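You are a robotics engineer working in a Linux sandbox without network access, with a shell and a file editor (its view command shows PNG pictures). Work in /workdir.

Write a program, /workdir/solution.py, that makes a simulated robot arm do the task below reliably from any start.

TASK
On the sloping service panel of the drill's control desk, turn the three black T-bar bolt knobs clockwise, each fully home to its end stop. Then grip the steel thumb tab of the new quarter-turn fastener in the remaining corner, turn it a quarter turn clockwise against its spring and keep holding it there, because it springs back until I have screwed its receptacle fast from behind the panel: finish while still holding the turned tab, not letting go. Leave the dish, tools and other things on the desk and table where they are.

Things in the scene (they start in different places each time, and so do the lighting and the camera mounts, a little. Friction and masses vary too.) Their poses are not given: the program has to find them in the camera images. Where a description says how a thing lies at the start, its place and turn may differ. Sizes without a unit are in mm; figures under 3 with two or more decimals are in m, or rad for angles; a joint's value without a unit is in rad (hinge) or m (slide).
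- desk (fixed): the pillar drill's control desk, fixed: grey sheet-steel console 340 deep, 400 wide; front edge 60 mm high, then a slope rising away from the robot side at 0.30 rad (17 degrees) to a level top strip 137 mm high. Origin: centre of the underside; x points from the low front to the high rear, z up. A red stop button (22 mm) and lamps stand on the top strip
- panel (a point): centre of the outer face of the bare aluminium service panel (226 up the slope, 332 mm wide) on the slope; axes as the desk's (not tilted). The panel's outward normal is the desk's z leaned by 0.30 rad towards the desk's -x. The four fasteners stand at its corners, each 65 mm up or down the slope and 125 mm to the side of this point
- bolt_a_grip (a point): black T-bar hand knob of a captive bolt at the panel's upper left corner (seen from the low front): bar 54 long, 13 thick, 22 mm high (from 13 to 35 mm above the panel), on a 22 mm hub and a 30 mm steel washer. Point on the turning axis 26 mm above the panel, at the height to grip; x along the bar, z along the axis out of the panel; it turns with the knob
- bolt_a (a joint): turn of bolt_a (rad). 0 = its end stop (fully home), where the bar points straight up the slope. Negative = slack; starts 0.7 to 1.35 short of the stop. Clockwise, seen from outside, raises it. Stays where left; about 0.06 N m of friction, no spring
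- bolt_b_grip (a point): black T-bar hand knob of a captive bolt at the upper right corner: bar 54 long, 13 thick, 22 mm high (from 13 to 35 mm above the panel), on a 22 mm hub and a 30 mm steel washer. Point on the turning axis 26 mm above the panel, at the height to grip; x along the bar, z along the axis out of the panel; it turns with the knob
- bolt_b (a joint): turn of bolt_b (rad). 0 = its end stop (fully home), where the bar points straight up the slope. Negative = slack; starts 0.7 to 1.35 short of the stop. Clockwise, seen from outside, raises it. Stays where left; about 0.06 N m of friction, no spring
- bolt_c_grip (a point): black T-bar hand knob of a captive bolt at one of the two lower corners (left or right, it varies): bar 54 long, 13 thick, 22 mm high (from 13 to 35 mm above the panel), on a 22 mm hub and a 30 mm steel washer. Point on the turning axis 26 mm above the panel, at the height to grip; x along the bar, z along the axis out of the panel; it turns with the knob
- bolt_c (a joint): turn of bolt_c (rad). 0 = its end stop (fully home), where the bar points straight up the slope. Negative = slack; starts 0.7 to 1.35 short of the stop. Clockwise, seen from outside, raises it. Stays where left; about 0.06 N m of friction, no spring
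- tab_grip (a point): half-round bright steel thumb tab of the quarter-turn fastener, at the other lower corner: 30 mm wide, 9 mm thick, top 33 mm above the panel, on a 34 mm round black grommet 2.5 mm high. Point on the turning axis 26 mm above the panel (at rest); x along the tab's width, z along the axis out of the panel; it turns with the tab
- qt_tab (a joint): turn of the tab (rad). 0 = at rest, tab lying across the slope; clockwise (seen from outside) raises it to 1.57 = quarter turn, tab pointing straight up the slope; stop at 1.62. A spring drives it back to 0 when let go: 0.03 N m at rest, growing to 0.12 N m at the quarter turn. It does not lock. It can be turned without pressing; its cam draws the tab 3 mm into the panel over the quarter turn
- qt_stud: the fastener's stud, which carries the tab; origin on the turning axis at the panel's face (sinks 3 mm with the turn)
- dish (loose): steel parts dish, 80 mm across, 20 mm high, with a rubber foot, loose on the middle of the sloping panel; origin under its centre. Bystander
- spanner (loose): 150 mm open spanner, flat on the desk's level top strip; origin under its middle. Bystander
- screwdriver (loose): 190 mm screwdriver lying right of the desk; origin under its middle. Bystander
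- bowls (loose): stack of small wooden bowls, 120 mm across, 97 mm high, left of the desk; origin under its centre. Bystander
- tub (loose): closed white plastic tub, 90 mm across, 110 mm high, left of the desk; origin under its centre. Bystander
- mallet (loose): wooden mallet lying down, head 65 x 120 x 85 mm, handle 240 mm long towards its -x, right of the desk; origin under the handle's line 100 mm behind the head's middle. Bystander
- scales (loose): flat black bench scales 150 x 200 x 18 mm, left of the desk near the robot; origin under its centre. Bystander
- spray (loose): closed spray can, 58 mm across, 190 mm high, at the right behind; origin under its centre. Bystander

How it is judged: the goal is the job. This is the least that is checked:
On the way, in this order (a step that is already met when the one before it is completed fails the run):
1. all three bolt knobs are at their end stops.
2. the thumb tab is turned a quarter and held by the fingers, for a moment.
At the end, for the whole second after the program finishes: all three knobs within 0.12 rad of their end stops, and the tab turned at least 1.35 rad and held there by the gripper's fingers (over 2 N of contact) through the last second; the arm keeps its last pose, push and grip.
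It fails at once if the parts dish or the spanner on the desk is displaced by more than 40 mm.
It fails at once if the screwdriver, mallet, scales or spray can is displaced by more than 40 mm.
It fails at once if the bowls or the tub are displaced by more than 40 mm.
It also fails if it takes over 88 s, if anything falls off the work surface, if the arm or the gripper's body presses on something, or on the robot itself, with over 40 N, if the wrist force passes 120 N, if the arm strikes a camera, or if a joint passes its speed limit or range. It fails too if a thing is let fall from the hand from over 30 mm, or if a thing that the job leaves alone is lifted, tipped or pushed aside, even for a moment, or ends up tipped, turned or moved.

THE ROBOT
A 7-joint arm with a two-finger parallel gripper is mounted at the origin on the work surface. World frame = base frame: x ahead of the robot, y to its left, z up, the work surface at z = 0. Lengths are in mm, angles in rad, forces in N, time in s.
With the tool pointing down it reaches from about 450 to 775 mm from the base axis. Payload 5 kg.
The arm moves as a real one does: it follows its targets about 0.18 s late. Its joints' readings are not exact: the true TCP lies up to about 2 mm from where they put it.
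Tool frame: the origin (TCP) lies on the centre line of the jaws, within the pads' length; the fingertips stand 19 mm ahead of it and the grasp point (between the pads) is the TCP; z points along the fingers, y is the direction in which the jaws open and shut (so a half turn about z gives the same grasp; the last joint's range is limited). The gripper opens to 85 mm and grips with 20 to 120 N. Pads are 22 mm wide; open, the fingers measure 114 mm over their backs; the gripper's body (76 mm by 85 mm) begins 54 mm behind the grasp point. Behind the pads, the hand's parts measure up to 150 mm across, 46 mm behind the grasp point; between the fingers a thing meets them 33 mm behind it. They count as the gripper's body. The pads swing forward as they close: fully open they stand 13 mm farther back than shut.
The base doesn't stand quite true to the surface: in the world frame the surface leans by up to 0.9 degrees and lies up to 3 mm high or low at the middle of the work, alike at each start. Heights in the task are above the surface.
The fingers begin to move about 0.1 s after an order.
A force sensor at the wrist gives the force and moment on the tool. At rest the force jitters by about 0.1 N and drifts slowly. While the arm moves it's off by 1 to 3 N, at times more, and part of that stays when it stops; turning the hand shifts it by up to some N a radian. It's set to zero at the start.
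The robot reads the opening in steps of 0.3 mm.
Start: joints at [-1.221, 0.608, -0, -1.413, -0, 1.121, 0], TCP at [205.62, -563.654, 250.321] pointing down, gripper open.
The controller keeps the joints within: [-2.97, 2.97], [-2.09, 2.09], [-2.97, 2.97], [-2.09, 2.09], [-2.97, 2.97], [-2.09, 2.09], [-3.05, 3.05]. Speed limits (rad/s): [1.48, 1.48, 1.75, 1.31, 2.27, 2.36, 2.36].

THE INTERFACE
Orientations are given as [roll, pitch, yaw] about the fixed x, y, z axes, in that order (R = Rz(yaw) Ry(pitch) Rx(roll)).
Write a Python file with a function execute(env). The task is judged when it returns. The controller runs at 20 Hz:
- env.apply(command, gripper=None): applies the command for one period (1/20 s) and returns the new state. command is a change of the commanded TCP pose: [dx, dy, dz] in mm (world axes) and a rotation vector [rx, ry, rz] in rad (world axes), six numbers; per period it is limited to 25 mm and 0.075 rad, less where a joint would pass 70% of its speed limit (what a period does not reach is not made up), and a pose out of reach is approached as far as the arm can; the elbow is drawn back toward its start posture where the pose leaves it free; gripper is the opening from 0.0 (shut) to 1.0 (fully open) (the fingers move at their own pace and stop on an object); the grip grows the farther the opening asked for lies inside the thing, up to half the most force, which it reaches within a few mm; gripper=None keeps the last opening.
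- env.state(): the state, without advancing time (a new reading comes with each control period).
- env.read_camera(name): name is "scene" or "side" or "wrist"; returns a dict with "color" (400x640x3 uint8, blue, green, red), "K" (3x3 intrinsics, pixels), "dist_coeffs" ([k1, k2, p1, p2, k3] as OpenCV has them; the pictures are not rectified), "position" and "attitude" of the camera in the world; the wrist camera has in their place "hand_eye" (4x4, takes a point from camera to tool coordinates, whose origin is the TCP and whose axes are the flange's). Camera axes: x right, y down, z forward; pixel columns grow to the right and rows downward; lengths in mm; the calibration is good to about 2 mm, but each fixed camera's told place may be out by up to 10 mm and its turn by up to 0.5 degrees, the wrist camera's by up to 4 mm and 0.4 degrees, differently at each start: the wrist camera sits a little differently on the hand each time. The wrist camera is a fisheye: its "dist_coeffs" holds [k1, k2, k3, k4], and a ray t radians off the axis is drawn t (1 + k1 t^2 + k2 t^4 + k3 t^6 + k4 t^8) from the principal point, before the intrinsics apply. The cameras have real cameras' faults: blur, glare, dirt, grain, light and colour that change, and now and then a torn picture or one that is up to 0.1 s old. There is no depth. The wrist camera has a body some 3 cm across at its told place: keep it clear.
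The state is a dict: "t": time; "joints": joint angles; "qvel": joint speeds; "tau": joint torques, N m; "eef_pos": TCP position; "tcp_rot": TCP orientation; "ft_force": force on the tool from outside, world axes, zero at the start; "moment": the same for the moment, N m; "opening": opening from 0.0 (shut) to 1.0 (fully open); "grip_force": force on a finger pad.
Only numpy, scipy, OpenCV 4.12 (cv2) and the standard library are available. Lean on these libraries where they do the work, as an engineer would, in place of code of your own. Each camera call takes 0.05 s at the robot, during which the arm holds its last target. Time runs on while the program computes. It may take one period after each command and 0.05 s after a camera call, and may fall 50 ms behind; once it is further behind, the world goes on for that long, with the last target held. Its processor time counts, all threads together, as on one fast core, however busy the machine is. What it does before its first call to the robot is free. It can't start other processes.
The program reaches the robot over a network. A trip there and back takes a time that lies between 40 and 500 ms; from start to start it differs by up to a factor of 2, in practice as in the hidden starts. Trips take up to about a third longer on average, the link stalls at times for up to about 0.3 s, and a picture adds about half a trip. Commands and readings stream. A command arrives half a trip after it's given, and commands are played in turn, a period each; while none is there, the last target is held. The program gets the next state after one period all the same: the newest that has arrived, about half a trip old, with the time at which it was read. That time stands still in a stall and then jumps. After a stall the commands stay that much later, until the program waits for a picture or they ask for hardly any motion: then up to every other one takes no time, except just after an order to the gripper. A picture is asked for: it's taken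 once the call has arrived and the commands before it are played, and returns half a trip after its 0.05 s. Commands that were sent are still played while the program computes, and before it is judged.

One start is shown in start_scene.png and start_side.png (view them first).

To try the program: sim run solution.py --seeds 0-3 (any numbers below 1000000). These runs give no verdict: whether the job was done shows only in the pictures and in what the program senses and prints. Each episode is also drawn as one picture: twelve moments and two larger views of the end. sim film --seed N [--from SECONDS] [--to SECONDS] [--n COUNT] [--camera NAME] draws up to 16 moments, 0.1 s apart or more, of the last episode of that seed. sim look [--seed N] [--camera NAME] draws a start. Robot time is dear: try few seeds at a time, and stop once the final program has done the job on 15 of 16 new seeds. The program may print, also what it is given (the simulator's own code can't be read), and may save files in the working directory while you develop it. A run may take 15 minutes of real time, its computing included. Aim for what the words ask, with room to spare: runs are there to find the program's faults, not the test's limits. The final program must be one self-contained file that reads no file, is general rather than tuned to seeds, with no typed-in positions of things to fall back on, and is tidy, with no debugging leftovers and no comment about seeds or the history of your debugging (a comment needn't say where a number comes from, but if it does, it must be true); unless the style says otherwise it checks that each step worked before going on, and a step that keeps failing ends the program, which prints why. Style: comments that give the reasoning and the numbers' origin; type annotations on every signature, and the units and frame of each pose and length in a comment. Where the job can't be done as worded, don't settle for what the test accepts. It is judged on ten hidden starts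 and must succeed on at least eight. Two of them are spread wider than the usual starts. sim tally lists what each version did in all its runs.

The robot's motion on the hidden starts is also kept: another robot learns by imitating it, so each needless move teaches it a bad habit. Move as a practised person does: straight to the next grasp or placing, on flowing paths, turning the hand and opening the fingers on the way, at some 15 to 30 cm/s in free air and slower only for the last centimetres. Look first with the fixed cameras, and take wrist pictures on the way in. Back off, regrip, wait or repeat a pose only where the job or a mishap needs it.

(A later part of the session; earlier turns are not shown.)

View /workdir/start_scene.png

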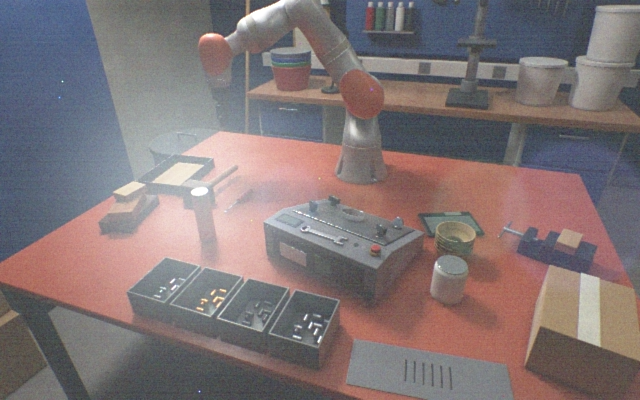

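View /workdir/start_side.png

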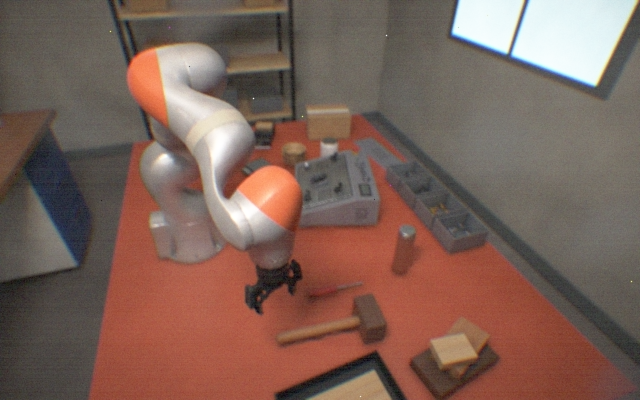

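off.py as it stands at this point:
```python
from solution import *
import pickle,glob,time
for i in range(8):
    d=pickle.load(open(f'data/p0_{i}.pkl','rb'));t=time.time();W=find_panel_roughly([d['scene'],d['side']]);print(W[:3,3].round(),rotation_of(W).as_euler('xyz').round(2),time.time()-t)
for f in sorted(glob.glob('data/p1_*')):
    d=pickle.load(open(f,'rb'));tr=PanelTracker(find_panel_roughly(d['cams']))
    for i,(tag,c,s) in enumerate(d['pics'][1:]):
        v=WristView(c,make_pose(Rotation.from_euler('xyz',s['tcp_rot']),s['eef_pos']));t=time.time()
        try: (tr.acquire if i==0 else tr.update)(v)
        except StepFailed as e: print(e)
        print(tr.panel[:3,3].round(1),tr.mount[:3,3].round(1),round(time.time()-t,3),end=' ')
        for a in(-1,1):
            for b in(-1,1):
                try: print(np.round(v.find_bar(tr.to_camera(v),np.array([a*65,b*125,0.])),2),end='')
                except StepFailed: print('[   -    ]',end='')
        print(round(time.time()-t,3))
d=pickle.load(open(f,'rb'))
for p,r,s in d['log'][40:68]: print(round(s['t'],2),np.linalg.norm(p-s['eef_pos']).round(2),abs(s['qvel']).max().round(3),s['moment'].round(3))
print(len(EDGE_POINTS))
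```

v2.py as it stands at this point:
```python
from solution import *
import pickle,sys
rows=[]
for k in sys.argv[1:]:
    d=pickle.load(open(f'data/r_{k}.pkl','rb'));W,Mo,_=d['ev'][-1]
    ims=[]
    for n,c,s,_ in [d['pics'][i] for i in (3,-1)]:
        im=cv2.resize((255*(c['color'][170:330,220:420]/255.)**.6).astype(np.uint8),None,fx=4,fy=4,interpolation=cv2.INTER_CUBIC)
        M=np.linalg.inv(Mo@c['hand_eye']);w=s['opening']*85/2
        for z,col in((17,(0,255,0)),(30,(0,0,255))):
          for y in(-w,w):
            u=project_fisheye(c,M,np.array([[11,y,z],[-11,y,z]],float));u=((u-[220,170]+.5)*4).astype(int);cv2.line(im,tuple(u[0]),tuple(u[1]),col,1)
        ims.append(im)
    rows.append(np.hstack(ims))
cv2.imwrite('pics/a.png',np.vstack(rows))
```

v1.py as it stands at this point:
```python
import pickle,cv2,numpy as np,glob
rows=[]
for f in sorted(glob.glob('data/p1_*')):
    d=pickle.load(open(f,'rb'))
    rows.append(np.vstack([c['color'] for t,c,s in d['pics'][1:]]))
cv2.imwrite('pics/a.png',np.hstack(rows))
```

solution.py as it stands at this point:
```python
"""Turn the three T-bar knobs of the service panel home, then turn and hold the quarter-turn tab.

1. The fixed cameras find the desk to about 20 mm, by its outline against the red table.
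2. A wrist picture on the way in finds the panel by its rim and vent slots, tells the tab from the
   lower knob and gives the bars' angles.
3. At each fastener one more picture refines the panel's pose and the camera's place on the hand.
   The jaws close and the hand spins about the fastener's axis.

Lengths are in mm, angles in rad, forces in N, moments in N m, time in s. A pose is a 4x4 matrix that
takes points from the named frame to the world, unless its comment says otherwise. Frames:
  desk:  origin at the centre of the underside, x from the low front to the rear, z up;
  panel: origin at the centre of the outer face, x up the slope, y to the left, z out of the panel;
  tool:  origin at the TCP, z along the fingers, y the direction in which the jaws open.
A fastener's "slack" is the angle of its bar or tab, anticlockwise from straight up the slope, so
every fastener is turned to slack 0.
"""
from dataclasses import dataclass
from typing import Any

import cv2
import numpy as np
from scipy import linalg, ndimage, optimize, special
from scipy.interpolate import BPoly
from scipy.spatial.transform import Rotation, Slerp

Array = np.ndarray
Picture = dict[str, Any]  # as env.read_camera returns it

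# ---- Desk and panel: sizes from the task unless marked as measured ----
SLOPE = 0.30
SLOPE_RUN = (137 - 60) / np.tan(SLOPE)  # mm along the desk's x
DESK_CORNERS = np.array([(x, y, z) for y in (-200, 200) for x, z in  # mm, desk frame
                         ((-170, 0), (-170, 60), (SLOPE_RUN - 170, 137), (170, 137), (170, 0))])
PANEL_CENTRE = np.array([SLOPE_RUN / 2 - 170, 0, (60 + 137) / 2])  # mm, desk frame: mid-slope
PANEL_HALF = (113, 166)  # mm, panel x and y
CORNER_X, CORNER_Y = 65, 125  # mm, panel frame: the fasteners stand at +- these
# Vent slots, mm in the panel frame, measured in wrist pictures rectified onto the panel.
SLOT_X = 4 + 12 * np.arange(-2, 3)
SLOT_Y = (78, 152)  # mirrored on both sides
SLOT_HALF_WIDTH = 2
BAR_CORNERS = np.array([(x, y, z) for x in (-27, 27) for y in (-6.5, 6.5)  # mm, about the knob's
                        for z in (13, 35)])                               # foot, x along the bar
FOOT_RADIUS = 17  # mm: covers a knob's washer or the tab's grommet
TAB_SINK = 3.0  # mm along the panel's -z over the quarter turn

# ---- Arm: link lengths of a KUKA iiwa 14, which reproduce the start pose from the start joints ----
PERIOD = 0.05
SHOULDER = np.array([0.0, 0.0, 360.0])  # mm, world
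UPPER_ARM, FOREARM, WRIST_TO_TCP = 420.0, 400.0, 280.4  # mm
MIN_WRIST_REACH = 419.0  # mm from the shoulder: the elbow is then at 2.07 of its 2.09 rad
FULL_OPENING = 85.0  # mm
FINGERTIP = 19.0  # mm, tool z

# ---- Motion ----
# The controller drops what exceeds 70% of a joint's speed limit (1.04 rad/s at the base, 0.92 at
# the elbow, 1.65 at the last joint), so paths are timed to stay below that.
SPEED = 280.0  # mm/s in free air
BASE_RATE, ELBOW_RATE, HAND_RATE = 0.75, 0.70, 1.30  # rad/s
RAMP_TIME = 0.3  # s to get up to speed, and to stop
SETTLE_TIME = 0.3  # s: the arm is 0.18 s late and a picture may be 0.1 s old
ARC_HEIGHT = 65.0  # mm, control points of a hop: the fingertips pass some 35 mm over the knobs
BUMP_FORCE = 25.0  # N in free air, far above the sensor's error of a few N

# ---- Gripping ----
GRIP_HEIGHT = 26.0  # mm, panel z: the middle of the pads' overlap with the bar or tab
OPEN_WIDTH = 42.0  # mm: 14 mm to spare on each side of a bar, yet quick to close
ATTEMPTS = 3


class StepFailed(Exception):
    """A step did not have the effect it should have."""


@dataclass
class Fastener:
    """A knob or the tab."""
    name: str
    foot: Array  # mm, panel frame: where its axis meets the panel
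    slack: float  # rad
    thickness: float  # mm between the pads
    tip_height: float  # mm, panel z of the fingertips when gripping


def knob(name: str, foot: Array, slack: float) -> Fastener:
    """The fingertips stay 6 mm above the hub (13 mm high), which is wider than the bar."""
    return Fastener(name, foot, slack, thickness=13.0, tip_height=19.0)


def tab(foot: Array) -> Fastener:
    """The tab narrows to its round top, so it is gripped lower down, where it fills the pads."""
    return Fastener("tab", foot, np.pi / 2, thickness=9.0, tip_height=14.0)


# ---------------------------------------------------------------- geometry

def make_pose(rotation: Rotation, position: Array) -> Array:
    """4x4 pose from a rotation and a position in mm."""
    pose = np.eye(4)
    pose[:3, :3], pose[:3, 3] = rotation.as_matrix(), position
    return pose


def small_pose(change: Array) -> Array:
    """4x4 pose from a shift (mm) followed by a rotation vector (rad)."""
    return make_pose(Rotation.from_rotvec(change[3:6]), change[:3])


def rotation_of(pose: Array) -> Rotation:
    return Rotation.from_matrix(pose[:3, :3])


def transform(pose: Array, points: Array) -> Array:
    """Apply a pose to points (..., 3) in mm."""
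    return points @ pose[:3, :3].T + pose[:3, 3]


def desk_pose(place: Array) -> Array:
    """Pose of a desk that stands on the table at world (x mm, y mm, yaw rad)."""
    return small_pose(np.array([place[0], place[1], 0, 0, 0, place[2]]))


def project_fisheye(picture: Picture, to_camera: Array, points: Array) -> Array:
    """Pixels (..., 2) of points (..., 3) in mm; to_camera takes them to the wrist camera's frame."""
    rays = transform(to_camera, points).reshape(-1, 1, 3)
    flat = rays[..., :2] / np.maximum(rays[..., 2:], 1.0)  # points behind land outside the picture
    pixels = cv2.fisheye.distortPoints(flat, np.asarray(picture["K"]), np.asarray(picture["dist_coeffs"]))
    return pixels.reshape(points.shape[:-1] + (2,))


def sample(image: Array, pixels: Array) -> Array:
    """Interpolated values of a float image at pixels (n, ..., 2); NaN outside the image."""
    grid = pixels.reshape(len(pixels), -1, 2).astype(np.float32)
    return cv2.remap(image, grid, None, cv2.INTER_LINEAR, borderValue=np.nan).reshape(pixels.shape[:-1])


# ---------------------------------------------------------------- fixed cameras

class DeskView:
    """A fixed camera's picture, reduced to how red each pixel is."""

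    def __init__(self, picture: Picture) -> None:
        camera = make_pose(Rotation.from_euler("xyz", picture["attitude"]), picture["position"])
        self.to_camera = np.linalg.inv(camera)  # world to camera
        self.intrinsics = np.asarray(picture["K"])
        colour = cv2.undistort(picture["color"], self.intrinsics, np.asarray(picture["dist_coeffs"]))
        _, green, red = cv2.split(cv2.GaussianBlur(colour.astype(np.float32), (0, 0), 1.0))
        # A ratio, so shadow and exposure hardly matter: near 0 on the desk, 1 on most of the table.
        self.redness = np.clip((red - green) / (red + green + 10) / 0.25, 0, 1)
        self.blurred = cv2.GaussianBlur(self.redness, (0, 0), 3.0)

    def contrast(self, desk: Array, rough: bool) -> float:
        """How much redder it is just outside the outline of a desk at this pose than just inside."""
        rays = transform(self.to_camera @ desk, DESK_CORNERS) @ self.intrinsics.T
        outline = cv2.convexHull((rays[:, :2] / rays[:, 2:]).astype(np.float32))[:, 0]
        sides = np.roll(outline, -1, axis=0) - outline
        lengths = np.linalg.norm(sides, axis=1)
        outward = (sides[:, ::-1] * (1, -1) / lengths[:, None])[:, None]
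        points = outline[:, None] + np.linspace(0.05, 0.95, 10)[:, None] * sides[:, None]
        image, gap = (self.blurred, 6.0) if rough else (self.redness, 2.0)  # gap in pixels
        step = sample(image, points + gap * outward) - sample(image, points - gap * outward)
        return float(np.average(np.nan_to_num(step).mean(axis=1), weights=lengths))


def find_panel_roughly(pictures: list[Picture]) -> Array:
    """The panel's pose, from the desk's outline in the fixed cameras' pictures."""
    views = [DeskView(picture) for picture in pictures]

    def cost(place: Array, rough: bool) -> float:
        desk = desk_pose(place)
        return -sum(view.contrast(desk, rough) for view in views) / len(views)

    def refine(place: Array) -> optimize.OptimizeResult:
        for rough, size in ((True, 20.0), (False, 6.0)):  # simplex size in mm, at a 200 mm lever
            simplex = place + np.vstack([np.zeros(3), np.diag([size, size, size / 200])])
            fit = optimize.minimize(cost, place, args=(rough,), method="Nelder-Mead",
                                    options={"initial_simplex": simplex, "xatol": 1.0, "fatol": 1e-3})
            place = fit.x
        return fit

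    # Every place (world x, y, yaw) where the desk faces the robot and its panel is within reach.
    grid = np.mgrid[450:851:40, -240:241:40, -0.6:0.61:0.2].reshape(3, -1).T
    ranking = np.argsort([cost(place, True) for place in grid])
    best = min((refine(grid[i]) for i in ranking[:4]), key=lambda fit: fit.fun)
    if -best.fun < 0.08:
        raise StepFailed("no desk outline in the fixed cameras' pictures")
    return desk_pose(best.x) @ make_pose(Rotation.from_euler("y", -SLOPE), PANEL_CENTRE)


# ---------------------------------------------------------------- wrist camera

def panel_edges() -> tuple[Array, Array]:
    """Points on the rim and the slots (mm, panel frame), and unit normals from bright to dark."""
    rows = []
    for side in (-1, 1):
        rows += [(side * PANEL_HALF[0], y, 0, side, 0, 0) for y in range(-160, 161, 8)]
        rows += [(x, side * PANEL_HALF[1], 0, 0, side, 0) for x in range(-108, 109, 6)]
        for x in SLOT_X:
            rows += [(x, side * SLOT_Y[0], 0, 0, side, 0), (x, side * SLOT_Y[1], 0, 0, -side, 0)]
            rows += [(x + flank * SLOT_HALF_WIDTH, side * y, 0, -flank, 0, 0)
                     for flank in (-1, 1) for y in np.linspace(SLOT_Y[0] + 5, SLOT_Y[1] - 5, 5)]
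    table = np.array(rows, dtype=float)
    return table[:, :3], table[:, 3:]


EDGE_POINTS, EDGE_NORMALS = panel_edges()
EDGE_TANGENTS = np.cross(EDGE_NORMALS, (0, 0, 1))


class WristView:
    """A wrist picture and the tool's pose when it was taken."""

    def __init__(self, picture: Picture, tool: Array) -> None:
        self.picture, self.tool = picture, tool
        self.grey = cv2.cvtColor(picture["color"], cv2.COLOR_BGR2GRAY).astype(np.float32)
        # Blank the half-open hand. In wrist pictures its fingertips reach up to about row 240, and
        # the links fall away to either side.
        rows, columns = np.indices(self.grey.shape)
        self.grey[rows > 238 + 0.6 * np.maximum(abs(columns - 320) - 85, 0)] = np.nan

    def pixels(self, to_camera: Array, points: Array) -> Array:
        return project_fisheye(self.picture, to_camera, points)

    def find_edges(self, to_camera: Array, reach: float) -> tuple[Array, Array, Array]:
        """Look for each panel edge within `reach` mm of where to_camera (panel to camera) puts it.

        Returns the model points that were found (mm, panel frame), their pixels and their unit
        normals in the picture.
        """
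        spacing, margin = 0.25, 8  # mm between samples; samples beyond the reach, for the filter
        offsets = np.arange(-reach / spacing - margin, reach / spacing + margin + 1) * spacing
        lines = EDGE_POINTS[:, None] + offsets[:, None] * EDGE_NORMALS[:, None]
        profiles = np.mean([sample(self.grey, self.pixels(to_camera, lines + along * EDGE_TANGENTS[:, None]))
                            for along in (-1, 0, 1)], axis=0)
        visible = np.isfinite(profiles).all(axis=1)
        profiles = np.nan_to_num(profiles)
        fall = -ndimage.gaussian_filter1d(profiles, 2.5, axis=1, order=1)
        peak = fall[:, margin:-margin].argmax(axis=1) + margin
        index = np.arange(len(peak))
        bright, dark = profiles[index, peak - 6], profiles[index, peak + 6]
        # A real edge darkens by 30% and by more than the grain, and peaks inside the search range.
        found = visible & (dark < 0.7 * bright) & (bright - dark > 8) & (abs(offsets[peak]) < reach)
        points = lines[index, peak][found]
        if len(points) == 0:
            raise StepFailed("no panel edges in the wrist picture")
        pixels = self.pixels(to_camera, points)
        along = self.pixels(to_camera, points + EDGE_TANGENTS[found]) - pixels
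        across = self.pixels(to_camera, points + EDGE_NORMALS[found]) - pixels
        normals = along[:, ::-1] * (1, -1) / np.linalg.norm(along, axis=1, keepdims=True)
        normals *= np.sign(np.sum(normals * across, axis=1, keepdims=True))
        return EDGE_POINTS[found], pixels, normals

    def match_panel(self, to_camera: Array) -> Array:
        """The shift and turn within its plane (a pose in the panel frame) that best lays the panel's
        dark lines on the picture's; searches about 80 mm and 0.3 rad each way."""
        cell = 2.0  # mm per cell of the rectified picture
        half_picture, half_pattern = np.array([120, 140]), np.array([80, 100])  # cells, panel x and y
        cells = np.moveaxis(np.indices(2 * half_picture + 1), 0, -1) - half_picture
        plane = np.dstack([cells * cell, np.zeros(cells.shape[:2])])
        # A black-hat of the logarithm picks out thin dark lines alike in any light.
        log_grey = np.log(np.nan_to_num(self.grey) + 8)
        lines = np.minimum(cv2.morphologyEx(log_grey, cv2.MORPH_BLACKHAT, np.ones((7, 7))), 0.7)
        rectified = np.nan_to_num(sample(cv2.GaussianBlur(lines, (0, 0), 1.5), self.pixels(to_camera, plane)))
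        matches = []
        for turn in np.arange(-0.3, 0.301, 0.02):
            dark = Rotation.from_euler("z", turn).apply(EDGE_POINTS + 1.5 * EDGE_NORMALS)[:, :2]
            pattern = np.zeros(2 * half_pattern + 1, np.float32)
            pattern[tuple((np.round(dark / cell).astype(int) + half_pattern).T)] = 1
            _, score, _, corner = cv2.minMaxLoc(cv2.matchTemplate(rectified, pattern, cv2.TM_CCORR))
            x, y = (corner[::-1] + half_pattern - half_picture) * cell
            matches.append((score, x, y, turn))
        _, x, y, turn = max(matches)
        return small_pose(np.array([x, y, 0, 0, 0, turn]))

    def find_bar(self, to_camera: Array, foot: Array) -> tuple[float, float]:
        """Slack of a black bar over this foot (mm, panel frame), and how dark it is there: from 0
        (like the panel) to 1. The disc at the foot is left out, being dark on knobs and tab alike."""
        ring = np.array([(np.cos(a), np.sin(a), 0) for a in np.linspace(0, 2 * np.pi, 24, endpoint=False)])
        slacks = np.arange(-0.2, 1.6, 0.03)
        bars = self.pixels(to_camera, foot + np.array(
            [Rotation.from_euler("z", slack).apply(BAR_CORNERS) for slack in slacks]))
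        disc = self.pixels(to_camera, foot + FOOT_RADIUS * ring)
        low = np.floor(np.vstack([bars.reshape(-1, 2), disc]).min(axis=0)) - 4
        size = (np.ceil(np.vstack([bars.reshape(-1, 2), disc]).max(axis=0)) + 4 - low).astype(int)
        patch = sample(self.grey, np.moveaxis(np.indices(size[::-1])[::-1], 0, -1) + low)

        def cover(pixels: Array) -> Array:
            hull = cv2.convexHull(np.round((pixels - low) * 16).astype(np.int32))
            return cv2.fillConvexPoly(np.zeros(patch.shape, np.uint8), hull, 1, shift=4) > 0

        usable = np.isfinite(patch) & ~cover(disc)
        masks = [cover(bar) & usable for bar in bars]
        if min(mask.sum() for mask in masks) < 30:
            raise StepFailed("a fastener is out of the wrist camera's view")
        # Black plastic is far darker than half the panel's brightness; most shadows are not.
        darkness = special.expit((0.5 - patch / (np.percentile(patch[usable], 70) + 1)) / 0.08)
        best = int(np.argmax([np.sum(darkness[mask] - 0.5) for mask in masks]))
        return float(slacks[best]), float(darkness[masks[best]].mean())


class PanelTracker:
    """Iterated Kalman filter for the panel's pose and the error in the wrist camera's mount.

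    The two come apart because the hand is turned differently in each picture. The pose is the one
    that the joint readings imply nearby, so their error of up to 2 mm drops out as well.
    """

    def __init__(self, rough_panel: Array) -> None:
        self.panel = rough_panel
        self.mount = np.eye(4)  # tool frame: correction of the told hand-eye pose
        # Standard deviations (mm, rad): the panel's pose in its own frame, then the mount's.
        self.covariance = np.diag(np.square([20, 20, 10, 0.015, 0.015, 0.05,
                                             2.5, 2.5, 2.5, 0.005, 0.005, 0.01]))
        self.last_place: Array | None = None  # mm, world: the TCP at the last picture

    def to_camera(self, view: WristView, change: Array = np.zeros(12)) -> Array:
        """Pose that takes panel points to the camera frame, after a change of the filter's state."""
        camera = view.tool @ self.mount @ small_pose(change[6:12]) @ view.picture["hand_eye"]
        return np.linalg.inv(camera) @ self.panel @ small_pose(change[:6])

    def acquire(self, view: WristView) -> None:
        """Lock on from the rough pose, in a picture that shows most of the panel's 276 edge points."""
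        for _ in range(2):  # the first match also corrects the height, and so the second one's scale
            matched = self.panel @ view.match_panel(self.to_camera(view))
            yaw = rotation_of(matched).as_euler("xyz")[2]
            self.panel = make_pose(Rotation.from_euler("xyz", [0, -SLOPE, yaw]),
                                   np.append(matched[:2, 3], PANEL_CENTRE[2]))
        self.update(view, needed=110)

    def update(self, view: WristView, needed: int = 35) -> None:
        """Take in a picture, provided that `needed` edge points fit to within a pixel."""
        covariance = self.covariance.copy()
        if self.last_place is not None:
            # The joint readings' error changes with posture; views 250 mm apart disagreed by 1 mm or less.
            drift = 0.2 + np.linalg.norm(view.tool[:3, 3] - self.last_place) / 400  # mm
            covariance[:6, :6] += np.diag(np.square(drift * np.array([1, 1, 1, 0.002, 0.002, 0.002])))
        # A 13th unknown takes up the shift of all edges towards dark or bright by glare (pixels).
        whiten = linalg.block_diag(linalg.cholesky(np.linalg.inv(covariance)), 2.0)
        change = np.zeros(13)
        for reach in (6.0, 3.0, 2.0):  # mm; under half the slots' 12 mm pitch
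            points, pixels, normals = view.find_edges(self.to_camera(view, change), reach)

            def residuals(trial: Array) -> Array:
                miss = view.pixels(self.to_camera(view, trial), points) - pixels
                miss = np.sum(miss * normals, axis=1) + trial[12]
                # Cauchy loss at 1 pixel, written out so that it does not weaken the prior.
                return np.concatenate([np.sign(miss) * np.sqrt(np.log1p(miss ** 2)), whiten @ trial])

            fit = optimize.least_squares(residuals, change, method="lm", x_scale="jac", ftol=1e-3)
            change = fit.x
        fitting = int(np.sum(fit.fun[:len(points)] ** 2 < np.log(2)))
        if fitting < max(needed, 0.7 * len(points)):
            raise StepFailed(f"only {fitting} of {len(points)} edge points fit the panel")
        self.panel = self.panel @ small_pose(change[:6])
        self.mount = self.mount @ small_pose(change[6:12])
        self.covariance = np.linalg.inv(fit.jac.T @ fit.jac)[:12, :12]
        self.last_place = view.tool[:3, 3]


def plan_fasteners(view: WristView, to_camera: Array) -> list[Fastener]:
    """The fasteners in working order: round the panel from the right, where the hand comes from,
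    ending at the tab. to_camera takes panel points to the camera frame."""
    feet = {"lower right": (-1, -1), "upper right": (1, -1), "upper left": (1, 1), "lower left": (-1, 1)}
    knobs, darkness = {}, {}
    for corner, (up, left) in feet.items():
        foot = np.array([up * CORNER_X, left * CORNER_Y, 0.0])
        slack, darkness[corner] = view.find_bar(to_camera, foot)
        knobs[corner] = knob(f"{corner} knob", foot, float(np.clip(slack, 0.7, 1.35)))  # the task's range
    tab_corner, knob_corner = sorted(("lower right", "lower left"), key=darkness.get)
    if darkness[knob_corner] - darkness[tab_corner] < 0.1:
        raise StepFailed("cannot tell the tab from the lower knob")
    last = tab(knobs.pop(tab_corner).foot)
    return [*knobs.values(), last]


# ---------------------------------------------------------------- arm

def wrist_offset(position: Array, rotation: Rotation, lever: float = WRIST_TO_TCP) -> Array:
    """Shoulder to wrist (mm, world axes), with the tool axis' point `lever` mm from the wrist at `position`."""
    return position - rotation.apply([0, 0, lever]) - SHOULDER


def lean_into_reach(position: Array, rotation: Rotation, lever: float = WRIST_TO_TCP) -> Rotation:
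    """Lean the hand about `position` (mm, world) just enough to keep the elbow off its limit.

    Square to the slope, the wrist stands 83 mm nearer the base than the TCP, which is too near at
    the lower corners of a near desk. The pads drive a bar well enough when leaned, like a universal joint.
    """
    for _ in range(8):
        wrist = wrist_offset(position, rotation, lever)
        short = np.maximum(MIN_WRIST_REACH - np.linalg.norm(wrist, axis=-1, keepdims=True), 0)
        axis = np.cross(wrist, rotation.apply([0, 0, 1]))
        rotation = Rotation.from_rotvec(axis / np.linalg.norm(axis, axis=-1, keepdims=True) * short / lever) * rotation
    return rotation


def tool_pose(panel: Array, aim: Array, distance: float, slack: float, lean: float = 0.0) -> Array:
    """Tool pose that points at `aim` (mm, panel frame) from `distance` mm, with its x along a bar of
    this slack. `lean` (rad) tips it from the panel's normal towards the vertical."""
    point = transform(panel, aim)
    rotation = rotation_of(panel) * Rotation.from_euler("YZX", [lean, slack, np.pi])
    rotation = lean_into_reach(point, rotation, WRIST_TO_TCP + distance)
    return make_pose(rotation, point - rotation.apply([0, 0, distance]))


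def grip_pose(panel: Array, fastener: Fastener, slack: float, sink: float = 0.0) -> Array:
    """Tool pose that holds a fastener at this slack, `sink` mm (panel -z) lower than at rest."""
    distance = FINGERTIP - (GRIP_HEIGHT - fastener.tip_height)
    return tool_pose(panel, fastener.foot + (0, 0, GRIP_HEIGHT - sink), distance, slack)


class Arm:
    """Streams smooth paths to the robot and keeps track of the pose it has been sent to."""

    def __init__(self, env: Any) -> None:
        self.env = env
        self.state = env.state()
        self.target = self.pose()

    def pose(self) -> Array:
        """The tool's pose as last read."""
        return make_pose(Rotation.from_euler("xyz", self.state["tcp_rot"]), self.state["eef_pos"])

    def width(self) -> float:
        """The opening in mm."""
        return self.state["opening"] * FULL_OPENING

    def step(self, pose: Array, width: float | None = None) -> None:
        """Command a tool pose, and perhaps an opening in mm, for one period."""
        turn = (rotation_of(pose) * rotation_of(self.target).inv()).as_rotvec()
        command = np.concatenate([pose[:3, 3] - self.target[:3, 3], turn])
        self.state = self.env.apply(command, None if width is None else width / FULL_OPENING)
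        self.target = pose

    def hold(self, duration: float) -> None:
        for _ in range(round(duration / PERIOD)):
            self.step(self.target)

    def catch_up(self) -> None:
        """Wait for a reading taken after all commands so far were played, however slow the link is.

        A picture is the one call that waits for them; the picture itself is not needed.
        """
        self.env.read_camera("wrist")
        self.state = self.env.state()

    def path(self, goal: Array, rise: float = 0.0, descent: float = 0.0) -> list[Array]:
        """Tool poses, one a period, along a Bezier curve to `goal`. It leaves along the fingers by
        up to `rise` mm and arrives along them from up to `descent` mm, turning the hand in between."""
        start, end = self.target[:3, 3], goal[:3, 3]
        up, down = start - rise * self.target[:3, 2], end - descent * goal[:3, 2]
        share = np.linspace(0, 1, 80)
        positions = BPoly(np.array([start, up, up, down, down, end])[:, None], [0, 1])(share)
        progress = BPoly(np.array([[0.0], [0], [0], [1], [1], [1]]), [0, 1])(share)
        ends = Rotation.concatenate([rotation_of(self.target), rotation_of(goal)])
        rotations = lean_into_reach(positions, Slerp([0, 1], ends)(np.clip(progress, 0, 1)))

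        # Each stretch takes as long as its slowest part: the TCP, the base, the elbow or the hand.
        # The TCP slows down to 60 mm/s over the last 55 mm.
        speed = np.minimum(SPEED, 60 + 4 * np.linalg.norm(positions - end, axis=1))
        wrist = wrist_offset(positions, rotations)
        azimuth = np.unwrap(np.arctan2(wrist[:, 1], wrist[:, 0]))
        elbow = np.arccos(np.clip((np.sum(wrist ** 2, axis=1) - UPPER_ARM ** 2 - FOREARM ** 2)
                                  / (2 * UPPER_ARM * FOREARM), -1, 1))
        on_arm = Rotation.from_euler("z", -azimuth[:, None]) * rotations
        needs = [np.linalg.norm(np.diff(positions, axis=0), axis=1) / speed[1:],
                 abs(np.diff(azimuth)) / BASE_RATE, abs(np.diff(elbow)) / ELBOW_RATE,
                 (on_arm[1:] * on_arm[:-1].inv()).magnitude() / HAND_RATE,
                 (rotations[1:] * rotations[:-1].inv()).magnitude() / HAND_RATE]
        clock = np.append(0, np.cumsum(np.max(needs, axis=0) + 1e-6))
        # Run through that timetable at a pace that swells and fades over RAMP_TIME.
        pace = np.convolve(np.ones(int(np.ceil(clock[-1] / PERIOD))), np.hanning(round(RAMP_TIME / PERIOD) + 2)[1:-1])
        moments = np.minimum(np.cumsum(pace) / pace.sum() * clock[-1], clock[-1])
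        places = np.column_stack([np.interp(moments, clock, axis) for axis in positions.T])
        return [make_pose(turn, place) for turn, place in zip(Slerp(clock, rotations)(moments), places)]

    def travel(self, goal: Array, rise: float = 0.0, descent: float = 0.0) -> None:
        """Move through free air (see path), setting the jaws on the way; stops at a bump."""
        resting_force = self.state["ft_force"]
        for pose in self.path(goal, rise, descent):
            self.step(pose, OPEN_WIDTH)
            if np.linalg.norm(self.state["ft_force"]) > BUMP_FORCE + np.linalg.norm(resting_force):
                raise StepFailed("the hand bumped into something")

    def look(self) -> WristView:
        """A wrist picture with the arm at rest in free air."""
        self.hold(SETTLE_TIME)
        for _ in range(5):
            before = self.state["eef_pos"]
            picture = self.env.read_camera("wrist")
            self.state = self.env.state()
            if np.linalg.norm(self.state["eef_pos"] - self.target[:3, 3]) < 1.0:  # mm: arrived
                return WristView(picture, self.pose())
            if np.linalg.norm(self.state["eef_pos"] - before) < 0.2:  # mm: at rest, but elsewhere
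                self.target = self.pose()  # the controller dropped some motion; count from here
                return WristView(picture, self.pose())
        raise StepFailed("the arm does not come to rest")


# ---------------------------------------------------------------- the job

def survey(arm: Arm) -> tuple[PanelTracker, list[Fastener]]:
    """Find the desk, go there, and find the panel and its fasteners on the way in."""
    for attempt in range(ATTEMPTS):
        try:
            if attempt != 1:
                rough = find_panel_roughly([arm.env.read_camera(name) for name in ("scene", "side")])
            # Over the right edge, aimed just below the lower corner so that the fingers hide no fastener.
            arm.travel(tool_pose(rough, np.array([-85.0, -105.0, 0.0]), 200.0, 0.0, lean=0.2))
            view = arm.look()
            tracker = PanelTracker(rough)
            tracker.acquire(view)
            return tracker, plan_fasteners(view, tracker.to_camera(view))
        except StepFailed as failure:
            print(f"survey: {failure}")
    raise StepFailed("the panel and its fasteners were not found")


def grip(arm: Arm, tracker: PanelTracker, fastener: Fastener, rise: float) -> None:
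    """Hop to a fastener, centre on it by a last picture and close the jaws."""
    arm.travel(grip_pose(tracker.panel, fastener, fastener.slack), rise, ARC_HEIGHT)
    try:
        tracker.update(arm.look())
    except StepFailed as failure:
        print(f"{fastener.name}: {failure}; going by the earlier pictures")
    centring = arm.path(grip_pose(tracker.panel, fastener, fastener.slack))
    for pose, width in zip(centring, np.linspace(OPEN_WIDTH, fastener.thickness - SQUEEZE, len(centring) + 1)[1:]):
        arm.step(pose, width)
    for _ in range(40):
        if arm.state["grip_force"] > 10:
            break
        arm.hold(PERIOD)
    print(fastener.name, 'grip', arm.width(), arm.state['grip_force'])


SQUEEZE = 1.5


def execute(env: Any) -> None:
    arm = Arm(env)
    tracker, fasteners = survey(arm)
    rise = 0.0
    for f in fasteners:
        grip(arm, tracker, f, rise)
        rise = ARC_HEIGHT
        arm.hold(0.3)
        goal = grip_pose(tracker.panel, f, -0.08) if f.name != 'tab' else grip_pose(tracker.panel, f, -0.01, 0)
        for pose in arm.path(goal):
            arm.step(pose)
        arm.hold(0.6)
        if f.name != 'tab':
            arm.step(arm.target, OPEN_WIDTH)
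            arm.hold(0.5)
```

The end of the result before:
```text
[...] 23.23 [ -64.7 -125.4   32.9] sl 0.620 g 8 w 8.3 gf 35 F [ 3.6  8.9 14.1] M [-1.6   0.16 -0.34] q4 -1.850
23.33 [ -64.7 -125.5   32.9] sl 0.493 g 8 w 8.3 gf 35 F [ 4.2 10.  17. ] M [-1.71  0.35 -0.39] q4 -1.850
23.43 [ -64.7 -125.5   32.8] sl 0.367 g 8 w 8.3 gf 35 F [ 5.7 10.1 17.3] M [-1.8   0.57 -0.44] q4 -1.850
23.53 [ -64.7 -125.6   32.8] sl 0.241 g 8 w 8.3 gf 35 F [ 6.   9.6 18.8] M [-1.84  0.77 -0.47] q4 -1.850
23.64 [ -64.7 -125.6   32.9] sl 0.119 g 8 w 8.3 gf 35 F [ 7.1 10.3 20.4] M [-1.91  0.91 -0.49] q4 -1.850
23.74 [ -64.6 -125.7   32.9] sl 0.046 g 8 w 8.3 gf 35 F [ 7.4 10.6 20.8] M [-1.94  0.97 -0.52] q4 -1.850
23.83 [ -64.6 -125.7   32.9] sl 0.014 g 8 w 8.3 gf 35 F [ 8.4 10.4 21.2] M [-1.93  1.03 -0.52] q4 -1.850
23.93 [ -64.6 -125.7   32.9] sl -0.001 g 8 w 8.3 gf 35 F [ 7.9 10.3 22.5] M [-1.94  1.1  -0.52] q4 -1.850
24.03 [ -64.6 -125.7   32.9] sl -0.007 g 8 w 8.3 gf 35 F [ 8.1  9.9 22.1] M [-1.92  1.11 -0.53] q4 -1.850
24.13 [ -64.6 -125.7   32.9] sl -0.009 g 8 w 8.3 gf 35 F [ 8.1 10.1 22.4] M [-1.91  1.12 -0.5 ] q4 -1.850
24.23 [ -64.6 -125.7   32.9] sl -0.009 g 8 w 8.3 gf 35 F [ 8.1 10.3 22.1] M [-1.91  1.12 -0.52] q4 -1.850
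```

```bash
cd /workdir; cat > v3.py <<'E'
from solution import *
import pickle,sys,glob
rows=[]
for k in sys.argv[1:]:
    d=pickle.load(open(f'data/r_{k}.pkl','rb'));W,Mo,i=d['ev'][0]
    n,c,s,_=d['pics'][i];v=WristView(c,make_pose(Rotation.from_euler('xyz',s['tcp_rot']),s['eef_pos']));M=np.linalg.inv(v.tool@Mo@c['hand_eye'])@W
    ims=[c['color'][:320,100:520]]
    for a,b in((-1,-1),(1,-1),(1,1),(-1,1)):
        f=np.array([65*a,125*b,0.]);r=v.find_bar(M,f);o=(v.pixels(M,(f+(0,0,18))[None])[0]-40).astype(int)
        im=cv2.resize(cv2.getRectSubPix(c['color'],(80,80),tuple(o+39.5)),None,fx=4,fy=4,interpolation=cv2.INTER_CUBIC)
        u=v.pixels(M,f+Rotation.from_euler('z',r[0]).apply(BAR_CORNERS));cv2.polylines(im,[cv2.convexHull(((u-o+.5)*4).astype(np.int32))],True,(0,255,0))
        cv2.putText(im,'%.2f %.2f'%r,(5,20),0,.7,(0,0,255),2);ims.append(im)
    rows.append(np.hstack(ims))
cv2.imwrite('pics/a.png',np.vstack(rows))
E
python3 v3.py 16183_4279 16026_4092
```

View /workdir/pics/a.png

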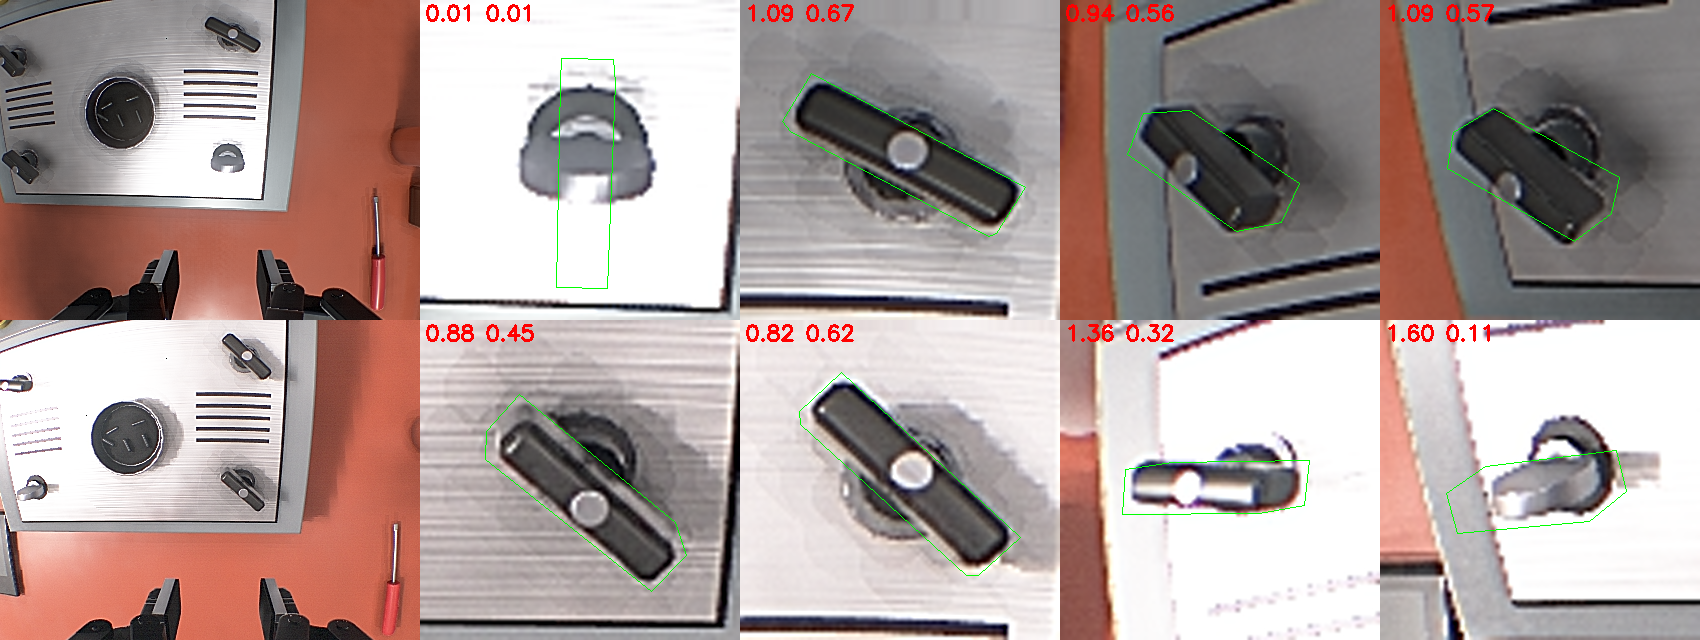

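```bash
cd /workdir; python3 - <<'E'
s=open('solution.py').read()
def rep(a,b):
    global s
    assert s.count(a)==1,a
    s=s.replace(a,b)
def between(a,b,new):
    global s
    i=s.index(a);j=s.index(b,i) if b else len(s);s=s[:i]+new+s[j:]
between('BAR_CORNERS =','# ---- Arm','''# A knob's bar, mm about its foot with x along it: the task's 54 x 13 x 22, less the rounded edges.
BAR_CORNERS = np.array([(x, y, z) for x in (-26, 26) for y in (-5.5, 5.5) for z in (14, 34)])

''')
rep('''

# ---------------------------------------------------------------- fixed cameras
''','''

def outline_contrast(image: Array, corners: Array, gap: float, cap: float) -> float:
    """Mean of the image `gap` pixels outside the convex outline of `corners` (pixels) less the same
    inside. No point counts for more than `cap`, so a long faint edge beats a short strong one."""
    outline = cv2.convexHull(corners.astype(np.float32))[:, 0]
    sides = np.roll(outline, -1, axis=0) - outline
    lengths = np.linalg.norm(sides, axis=1)
    outward = (sides[:, ::-1] * (1, -1) / lengths[:, None])[:, None]
    points = outline[:, None] + np.linspace(0.04, 0.96, 12)[:, None] * sides[:, None]
    step = sample(image, points + gap * outward) - sample(image, points - gap * outward)
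    return float(np.average(np.clip(np.nan_to_num(step), -cap, cap).mean(axis=1), weights=lengths))


# ---------------------------------------------------------------- fixed cameras
''')
between('        outline = cv2.convexHull((rays','\n\ndef find_panel_roughly','''        image, gap = (self.blurred, 6.0) if rough else (self.redness, 2.0)
        return outline_contrast(image, rays[:, :2] / rays[:, 2:], gap, cap=1.0)
''')
between('    def find_bar(','\n\nclass PanelTracker','''    def find_bar(self, to_camera: Array, foot: Array) -> tuple[float, float]:
        """Slack of a black bar over this foot (mm, panel frame), and the share of its outline that
        shows dark against bright. The tab, being half as long, fits little of any such outline."""
        log_grey = np.log(self.grey + 8)
        full = 0.6  # a step of the logarithm: the panel is about twice as bright as a bar, or more
        slacks = np.arange(0.0, 1.46, 0.025)
        bars = foot + np.array([Rotation.from_euler("z", slack).apply(BAR_CORNERS) for slack in slacks])
        # Averaging over several gaps (pixels) gives a single peak where the outline fits best.
        shares = [np.mean([outline_contrast(log_grey, bar, gap, full) for gap in (1.0, 2.0, 3.0)]) / full
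                  for bar in self.pixels(to_camera, bars)]
        return float(slacks[np.argmax(shares)]), float(max(shares))
''')
rep('needed: int = 35','needed: int = 15')
between('    feet = {','\n\n# ---------------------------------------------------------------- arm','''    corners = {"lower right": (-1, -1), "upper right": (1, -1), "upper left": (1, 1), "lower left": (-1, 1)}
    knobs, shares = {}, {}
    for corner, (up, left) in corners.items():
        foot = np.array([up * CORNER_X, left * CORNER_Y, 0.0])
        slack, shares[corner] = view.find_bar(to_camera, foot)
        knobs[corner] = knob(f"{corner} knob", foot, slack)
    tab_corner, knob_corner = sorted(("lower right", "lower left"), key=shares.get)
    if shares[knob_corner] - shares[tab_corner] < 0.1:
        raise StepFailed("cannot tell the tab from the lower knob")
    last = tab(knobs.pop(tab_corner).foot)
    return [*knobs.values(), last]
''')
rep('optimize, special','optimize')
rep('from dataclasses import','from collections.abc import Callable\nfrom dataclasses import')
between('OPEN_WIDTH =','\n\nclass StepFailed','''OPEN_WIDTH = 42.0  # mm: 14 mm to spare on each side of a bar, yet quick to close
LOOK_WIDTH = 28.0  # mm: still clear of a bar when the camera's mount is 4 mm out
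# mm asked for inside the thing; measured to grip with about 40 N. The arm is stiff along the
# fingers, and a grip this light slips before the wrist is loaded much.
SQUEEZE = 1.8
GRIPPED_FORCE = 10.0  # N on a pad: half the gripper's least grip
OVERTURN = 0.06  # rad past home, which the fingers take up; measured to give about 1 N m
STOP_MOMENT = 0.4  # N m: far above a knob's 0.06 of friction
ATTEMPTS = 3  # a whole pass takes about 25 s of the 88 allowed
''')
rep('''def desk_pose(''','''def pose_gap(first: Array, second: Array) -> float:
    """How far apart two poses are, in mm; their turn counts at a lever of 100 mm."""
    turn = (rotation_of(first) * rotation_of(second).inv()).magnitude()
    return float(np.linalg.norm(first[:3, 3] - second[:3, 3]) + 100 * turn)


def desk_pose(''')
between('def grip_pose(','\n\nclass Arm','''def grip_pose(panel: Array, fastener: Fastener, slack: float) -> Array:
    """Tool pose that holds a fastener at this slack."""
    distance = FINGERTIP - (GRIP_HEIGHT - fastener.tip_height)
    return tool_pose(panel, fastener.foot + (0, 0, GRIP_HEIGHT), distance, slack)
''')
rep('''    def step(self, pose''','''    def twist(self) -> float:
        """The moment (N m) with which the held thing resists a clockwise turn."""
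        return float(-self.state["moment"] @ self.pose()[:3, 2])

    def step(self, pose''')
between('    def hold(','    def path(','''    def follow(self, poses: list[Array], widths: tuple[float, float] | None = None) -> None:
        """Command tool poses, one a period, perhaps easing the jaws between two openings in mm."""
        for count, pose in enumerate(poses, start=1):
            self.step(pose, None if widths is None else np.interp(count, (0, len(poses)), widths))

    def wait_for(self, condition: Callable[[], bool], patience: float = 1.5) -> bool:
        """Hold still until the readings meet a condition. The default patience (s) outlasts the
        slowest round trip, a stall of the link and the arm's lag together."""
        for _ in range(round(patience / PERIOD)):
            if condition():
                return True
            self.step(self.target)
        return condition()

''')
rep('''        # Each stretch takes as long as its slowest part: the TCP, the base, the elbow or the hand.
        # The TCP slows''','''        # Each stretch takes as long as its slowest part: the TCP, the base, the elbow or the hand.
        # The TCP slows''')
between('    def travel(',None,'''    def travel(self, goal: Array, rise: float, descent: float) -> None:
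        """Move through free air (see path), setting the jaws on the way; gives way at a bump."""
        limit = BUMP_FORCE + np.linalg.norm(self.state["ft_force"])
        for pose in self.path(goal, rise, descent):
            self.step(pose, OPEN_WIDTH)
            if np.linalg.norm(self.state["ft_force"]) > limit:
                self.follow(self.path(self.pose()))  # take back the commands that ran on ahead
                raise StepFailed("the hand bumped into something")

    def look(self, width: float) -> WristView:
        """A wrist picture once the arm has settled in free air; the jaws go to `width` mm meanwhile."""
        self.follow([self.target] * round(SETTLE_TIME / PERIOD), (OPEN_WIDTH, width))
        for _ in range(8):
            earlier_pose, earlier_time = self.pose(), self.state["t"]
            picture = self.env.read_camera("wrist")
            self.state = self.env.state()
            if pose_gap(self.pose(), self.target) < 1.2:  # the last 0.5 mm or so close only slowly
                return WristView(picture, self.pose())
            if pose_gap(self.pose(), earlier_pose) < 0.2 and self.state["t"] > earlier_time + PERIOD:
                self.target = self.pose()  # at rest elsewhere: the controller dropped some motion
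                return WristView(picture, self.pose())
        raise StepFailed("the arm does not come to rest")

    def release(self) -> None:
        """Open the jaws until they are clear of what they held."""
        self.step(self.target, OPEN_WIDTH)
        if not self.wait_for(lambda: self.width() > 17 and self.state["grip_force"] < 1):  # mm, N
            raise StepFailed("the jaws do not open")


# ---------------------------------------------------------------- the job

def survey(arm: Arm, rough_panel: Array, rise: float) -> tuple[PanelTracker, list[Fastener]]:
    """Go to the desk (first rising by up to `rise` mm) and find the panel and its fasteners."""
    # Over the right half, on the way to the first knob, aimed so that the fingers hide no fastener.
    arm.travel(tool_pose(rough_panel, np.array([-60.0, -85.0, 0.0]), 200.0, 0.0, lean=0.2), rise, 0.0)
    view = arm.look(OPEN_WIDTH)
    tracker = PanelTracker(rough_panel)
    tracker.acquire(view)
    return tracker, plan_fasteners(view, tracker.to_camera(view))


def grip(arm: Arm, tracker: PanelTracker, fastener: Fastener, rise: float) -> None:
    """Hop to a fastener and close on it, centring by a picture taken while the jaws close."""
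    arm.travel(grip_pose(tracker.panel, fastener, fastener.slack), rise, ARC_HEIGHT)
    view = arm.look(LOOK_WIDTH)
    try:
        tracker.update(view)
    except StepFailed as failure:
        # The earlier pictures are good to a few mm, and the grip is checked below.
        print(f"{fastener.name}: {failure}; going by the earlier pictures")
    arm.follow(arm.path(grip_pose(tracker.panel, fastener, fastener.slack)),
               (LOOK_WIDTH, fastener.thickness - SQUEEZE))
    # A leaning hand closes up to some 5 mm wider; on a hub or across a bar it stays 9 mm wider or more.
    if not arm.wait_for(lambda: arm.state["grip_force"] > GRIPPED_FORCE and arm.width() < fastener.thickness + 7):
        raise StepFailed(f"no grip on the {fastener.name} (opening {arm.width():.1f} mm)")


def turn_home(arm: Arm, panel: Array, fastener: Fastener) -> None:
    """Turn the gripped knob until the wrist feels its end stop, and let go."""
    for overturn in (OVERTURN, 2.5 * OVERTURN):
        arm.follow(arm.path(grip_pose(panel, fastener, -overturn)))
        # The hand must be nearly there (10 mm is 0.1 rad), so that a jam is not taken for the stop.
        if arm.wait_for(lambda: arm.twist() > STOP_MOMENT and pose_gap(arm.pose(), arm.target) < 10):
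            arm.release()
            return
    raise StepFailed(f"the {fastener.name} did not meet its end stop")


def turn_and_hold(arm: Arm, panel: Array, fastener: Fastener) -> None:
    """Turn the gripped tab a quarter and keep it there.

    The hand keeps its height. Following the cam's 3 mm was measured to push with up to 100 N,
    whereas at a constant height the tab pulls with only some 20 N.
    """
    arm.follow(arm.path(grip_pose(panel, fastener, -0.015)))  # rad: the fingers' give under the spring
    if not arm.wait_for(lambda: pose_gap(arm.pose(), arm.target) < 5):
        raise StepFailed("the hand did not complete the quarter turn")
    # A tab lagging 0.2 rad behind the 22 mm wide pads would prise them 4 mm apart.
    slipped = arm.wait_for(lambda: arm.state["grip_force"] < GRIPPED_FORCE
                           or arm.width() > fastener.thickness + 3.5, patience=0.5)
    if slipped:
        raise StepFailed(f"the tab slipped (opening {arm.width():.1f} mm)")


def execute(env: Any) -> None:
    """Do the job. After a mishap: let go, look at the panel afresh and carry on with what is left."""
    arm = Arm(env)
    home: set[str] = set()
    rough_panel = None
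    for attempt in range(ATTEMPTS):
        try:
            if attempt > 0:
                arm.release()
            if rough_panel is None:
                rough_panel = find_panel_roughly([env.read_camera(name) for name in ("scene", "side")])
            tracker, fasteners = survey(arm, rough_panel, ARC_HEIGHT if attempt > 0 else 0.0)
            rough_panel = tracker.panel
            *knobs, thumb_tab = fasteners
            rise = 0.0
            for fastener in knobs:
                if fastener.name not in home:
                    grip(arm, tracker, fastener, rise)
                    turn_home(arm, tracker.panel, fastener)
                    home.add(fastener.name)
                    rise = ARC_HEIGHT
            grip(arm, tracker, thumb_tab, rise)
            turn_and_hold(arm, tracker.panel, thumb_tab)
            print("The three knobs are home and the tab is held at its quarter turn.")
            return
        except StepFailed as failure:
            print(f"Attempt {attempt + 1}: {failure}")
    print("Giving up: a step keeps failing.")
''')
open('solution.py','w').write(s)
E
sed -i '/^d=pickle.load(open(f,.rb.))$/,$d' off.py; OMP_NUM_THREADS=1 python3 off.py; python3 v3.py 16183_4279 16026_4092
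```

View /workdir/pics/a.png

```text
[489.  63.  98.] [ 0.   -0.3   0.22] 0.22835373878479004
[644.  15.  99.] [ 0.   -0.3   0.18] 0.23472118377685547
[493. -86.  98.] [ 0.   -0.3  -0.24] 0.22388648986816406
[530. -48.  98.] [ 0.   -0.3   0.12] 0.21985864639282227
[592. -26.  98.] [-0.   -0.3   0.17] 0.23718047142028809
[628. -50.  98.] [ 0.   -0.3  -0.08] 0.24758315086364746
[564. -25.  98.] [-0.   -0.3   0.25] 0.22554492950439453
[589.  93.  98.] [-0.   -0.3   0.03] 0.22312569618225098
[506.   62.7  98.4] [-0. -0. -0.] 0.235 [1.05 0.05][1.45 0.13][0.82 0.53][1.33 0.3 ]0.314
[506.8  62.2  97.6] [-0.3  0.4  1.1] 0.031 [0.82 0.24][0. 0.][0.8  0.66][0. 0.]0.11
[505.7  63.6  97.7] [ 0.7 -0.3  1.4] 0.028 [0. 0.][0.38 0.02][0.73 0.18][0. 0.]0.106
[503.9  63.9  97.7] [ 0.7 -1.6  1.2] 0.033 [0.02 0.02][0. 0.][0.85 0.46][1.25 0.24]0.113
[504.7  64.   97.7] [ 1.6 -1.6  1.2] 0.019 [0. 0.][0.92 0.07][0. 0.][1.3  0.52]0.071
[608.4  -9.7  95.1] [ 0.  -0.  -0.2] 0.156 [0.8  0.14][0.9  0.58][1.1  0.55][0.5 0.1]0.207
[608.3 -10.   95.3] [ 0.1 -0.  -0.3] 0.021 [0.02 0.13][0. 0.][1.1 0.6][0. 0.]0.073
[608.6  -9.8  95.4] [ 0.3  0.4 -0.3] 0.016 [0.65 0.08][0.92 0.74][1.08 0.43][0. 0.]0.068
[606.5 -11.2  95.1] [-1.3 -0.7 -0.3] 0.021 [0.52 0.11][0. 0.][1.12 0.43][0.8  0.52]0.071
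[606.9 -11.4  95.1] [-0.9 -0.5 -0.3] 0.018 [0. 0.][0.9  0.38][0. 0.][0.78 0.53]0.068
[626.5 -38.1  96.8] [-0.   0.  -0.1] 0.153 [0. 0.][1.45 0.11][0.73 0.31][1.38 0.23]0.204
[626.2 -39.   97. ] [ 0.   0.  -0.1] 0.019 [1.33 0.23][0. 0.][0.73 0.61][0. 0.]0.07
[626.7 -39.3  97.2] [-0.3  0.9 -0.1] 0.019 [0. 0.][0.45 0.09][0.68 0.25][0.85 0.  ]0.07
[622.2 -41.1  96.5] [-3.4 -1.5 -0.1] 0.02 [0.   0.03][0. 0.][0.78 0.6 ][0.92 0.11]0.071
[622.6 -41.3  96.3] [-3.  -1.4 -0.1] 0.018 [0. 0.][1.3  0.09][0. 0.][1.38 0.52]0.068
```

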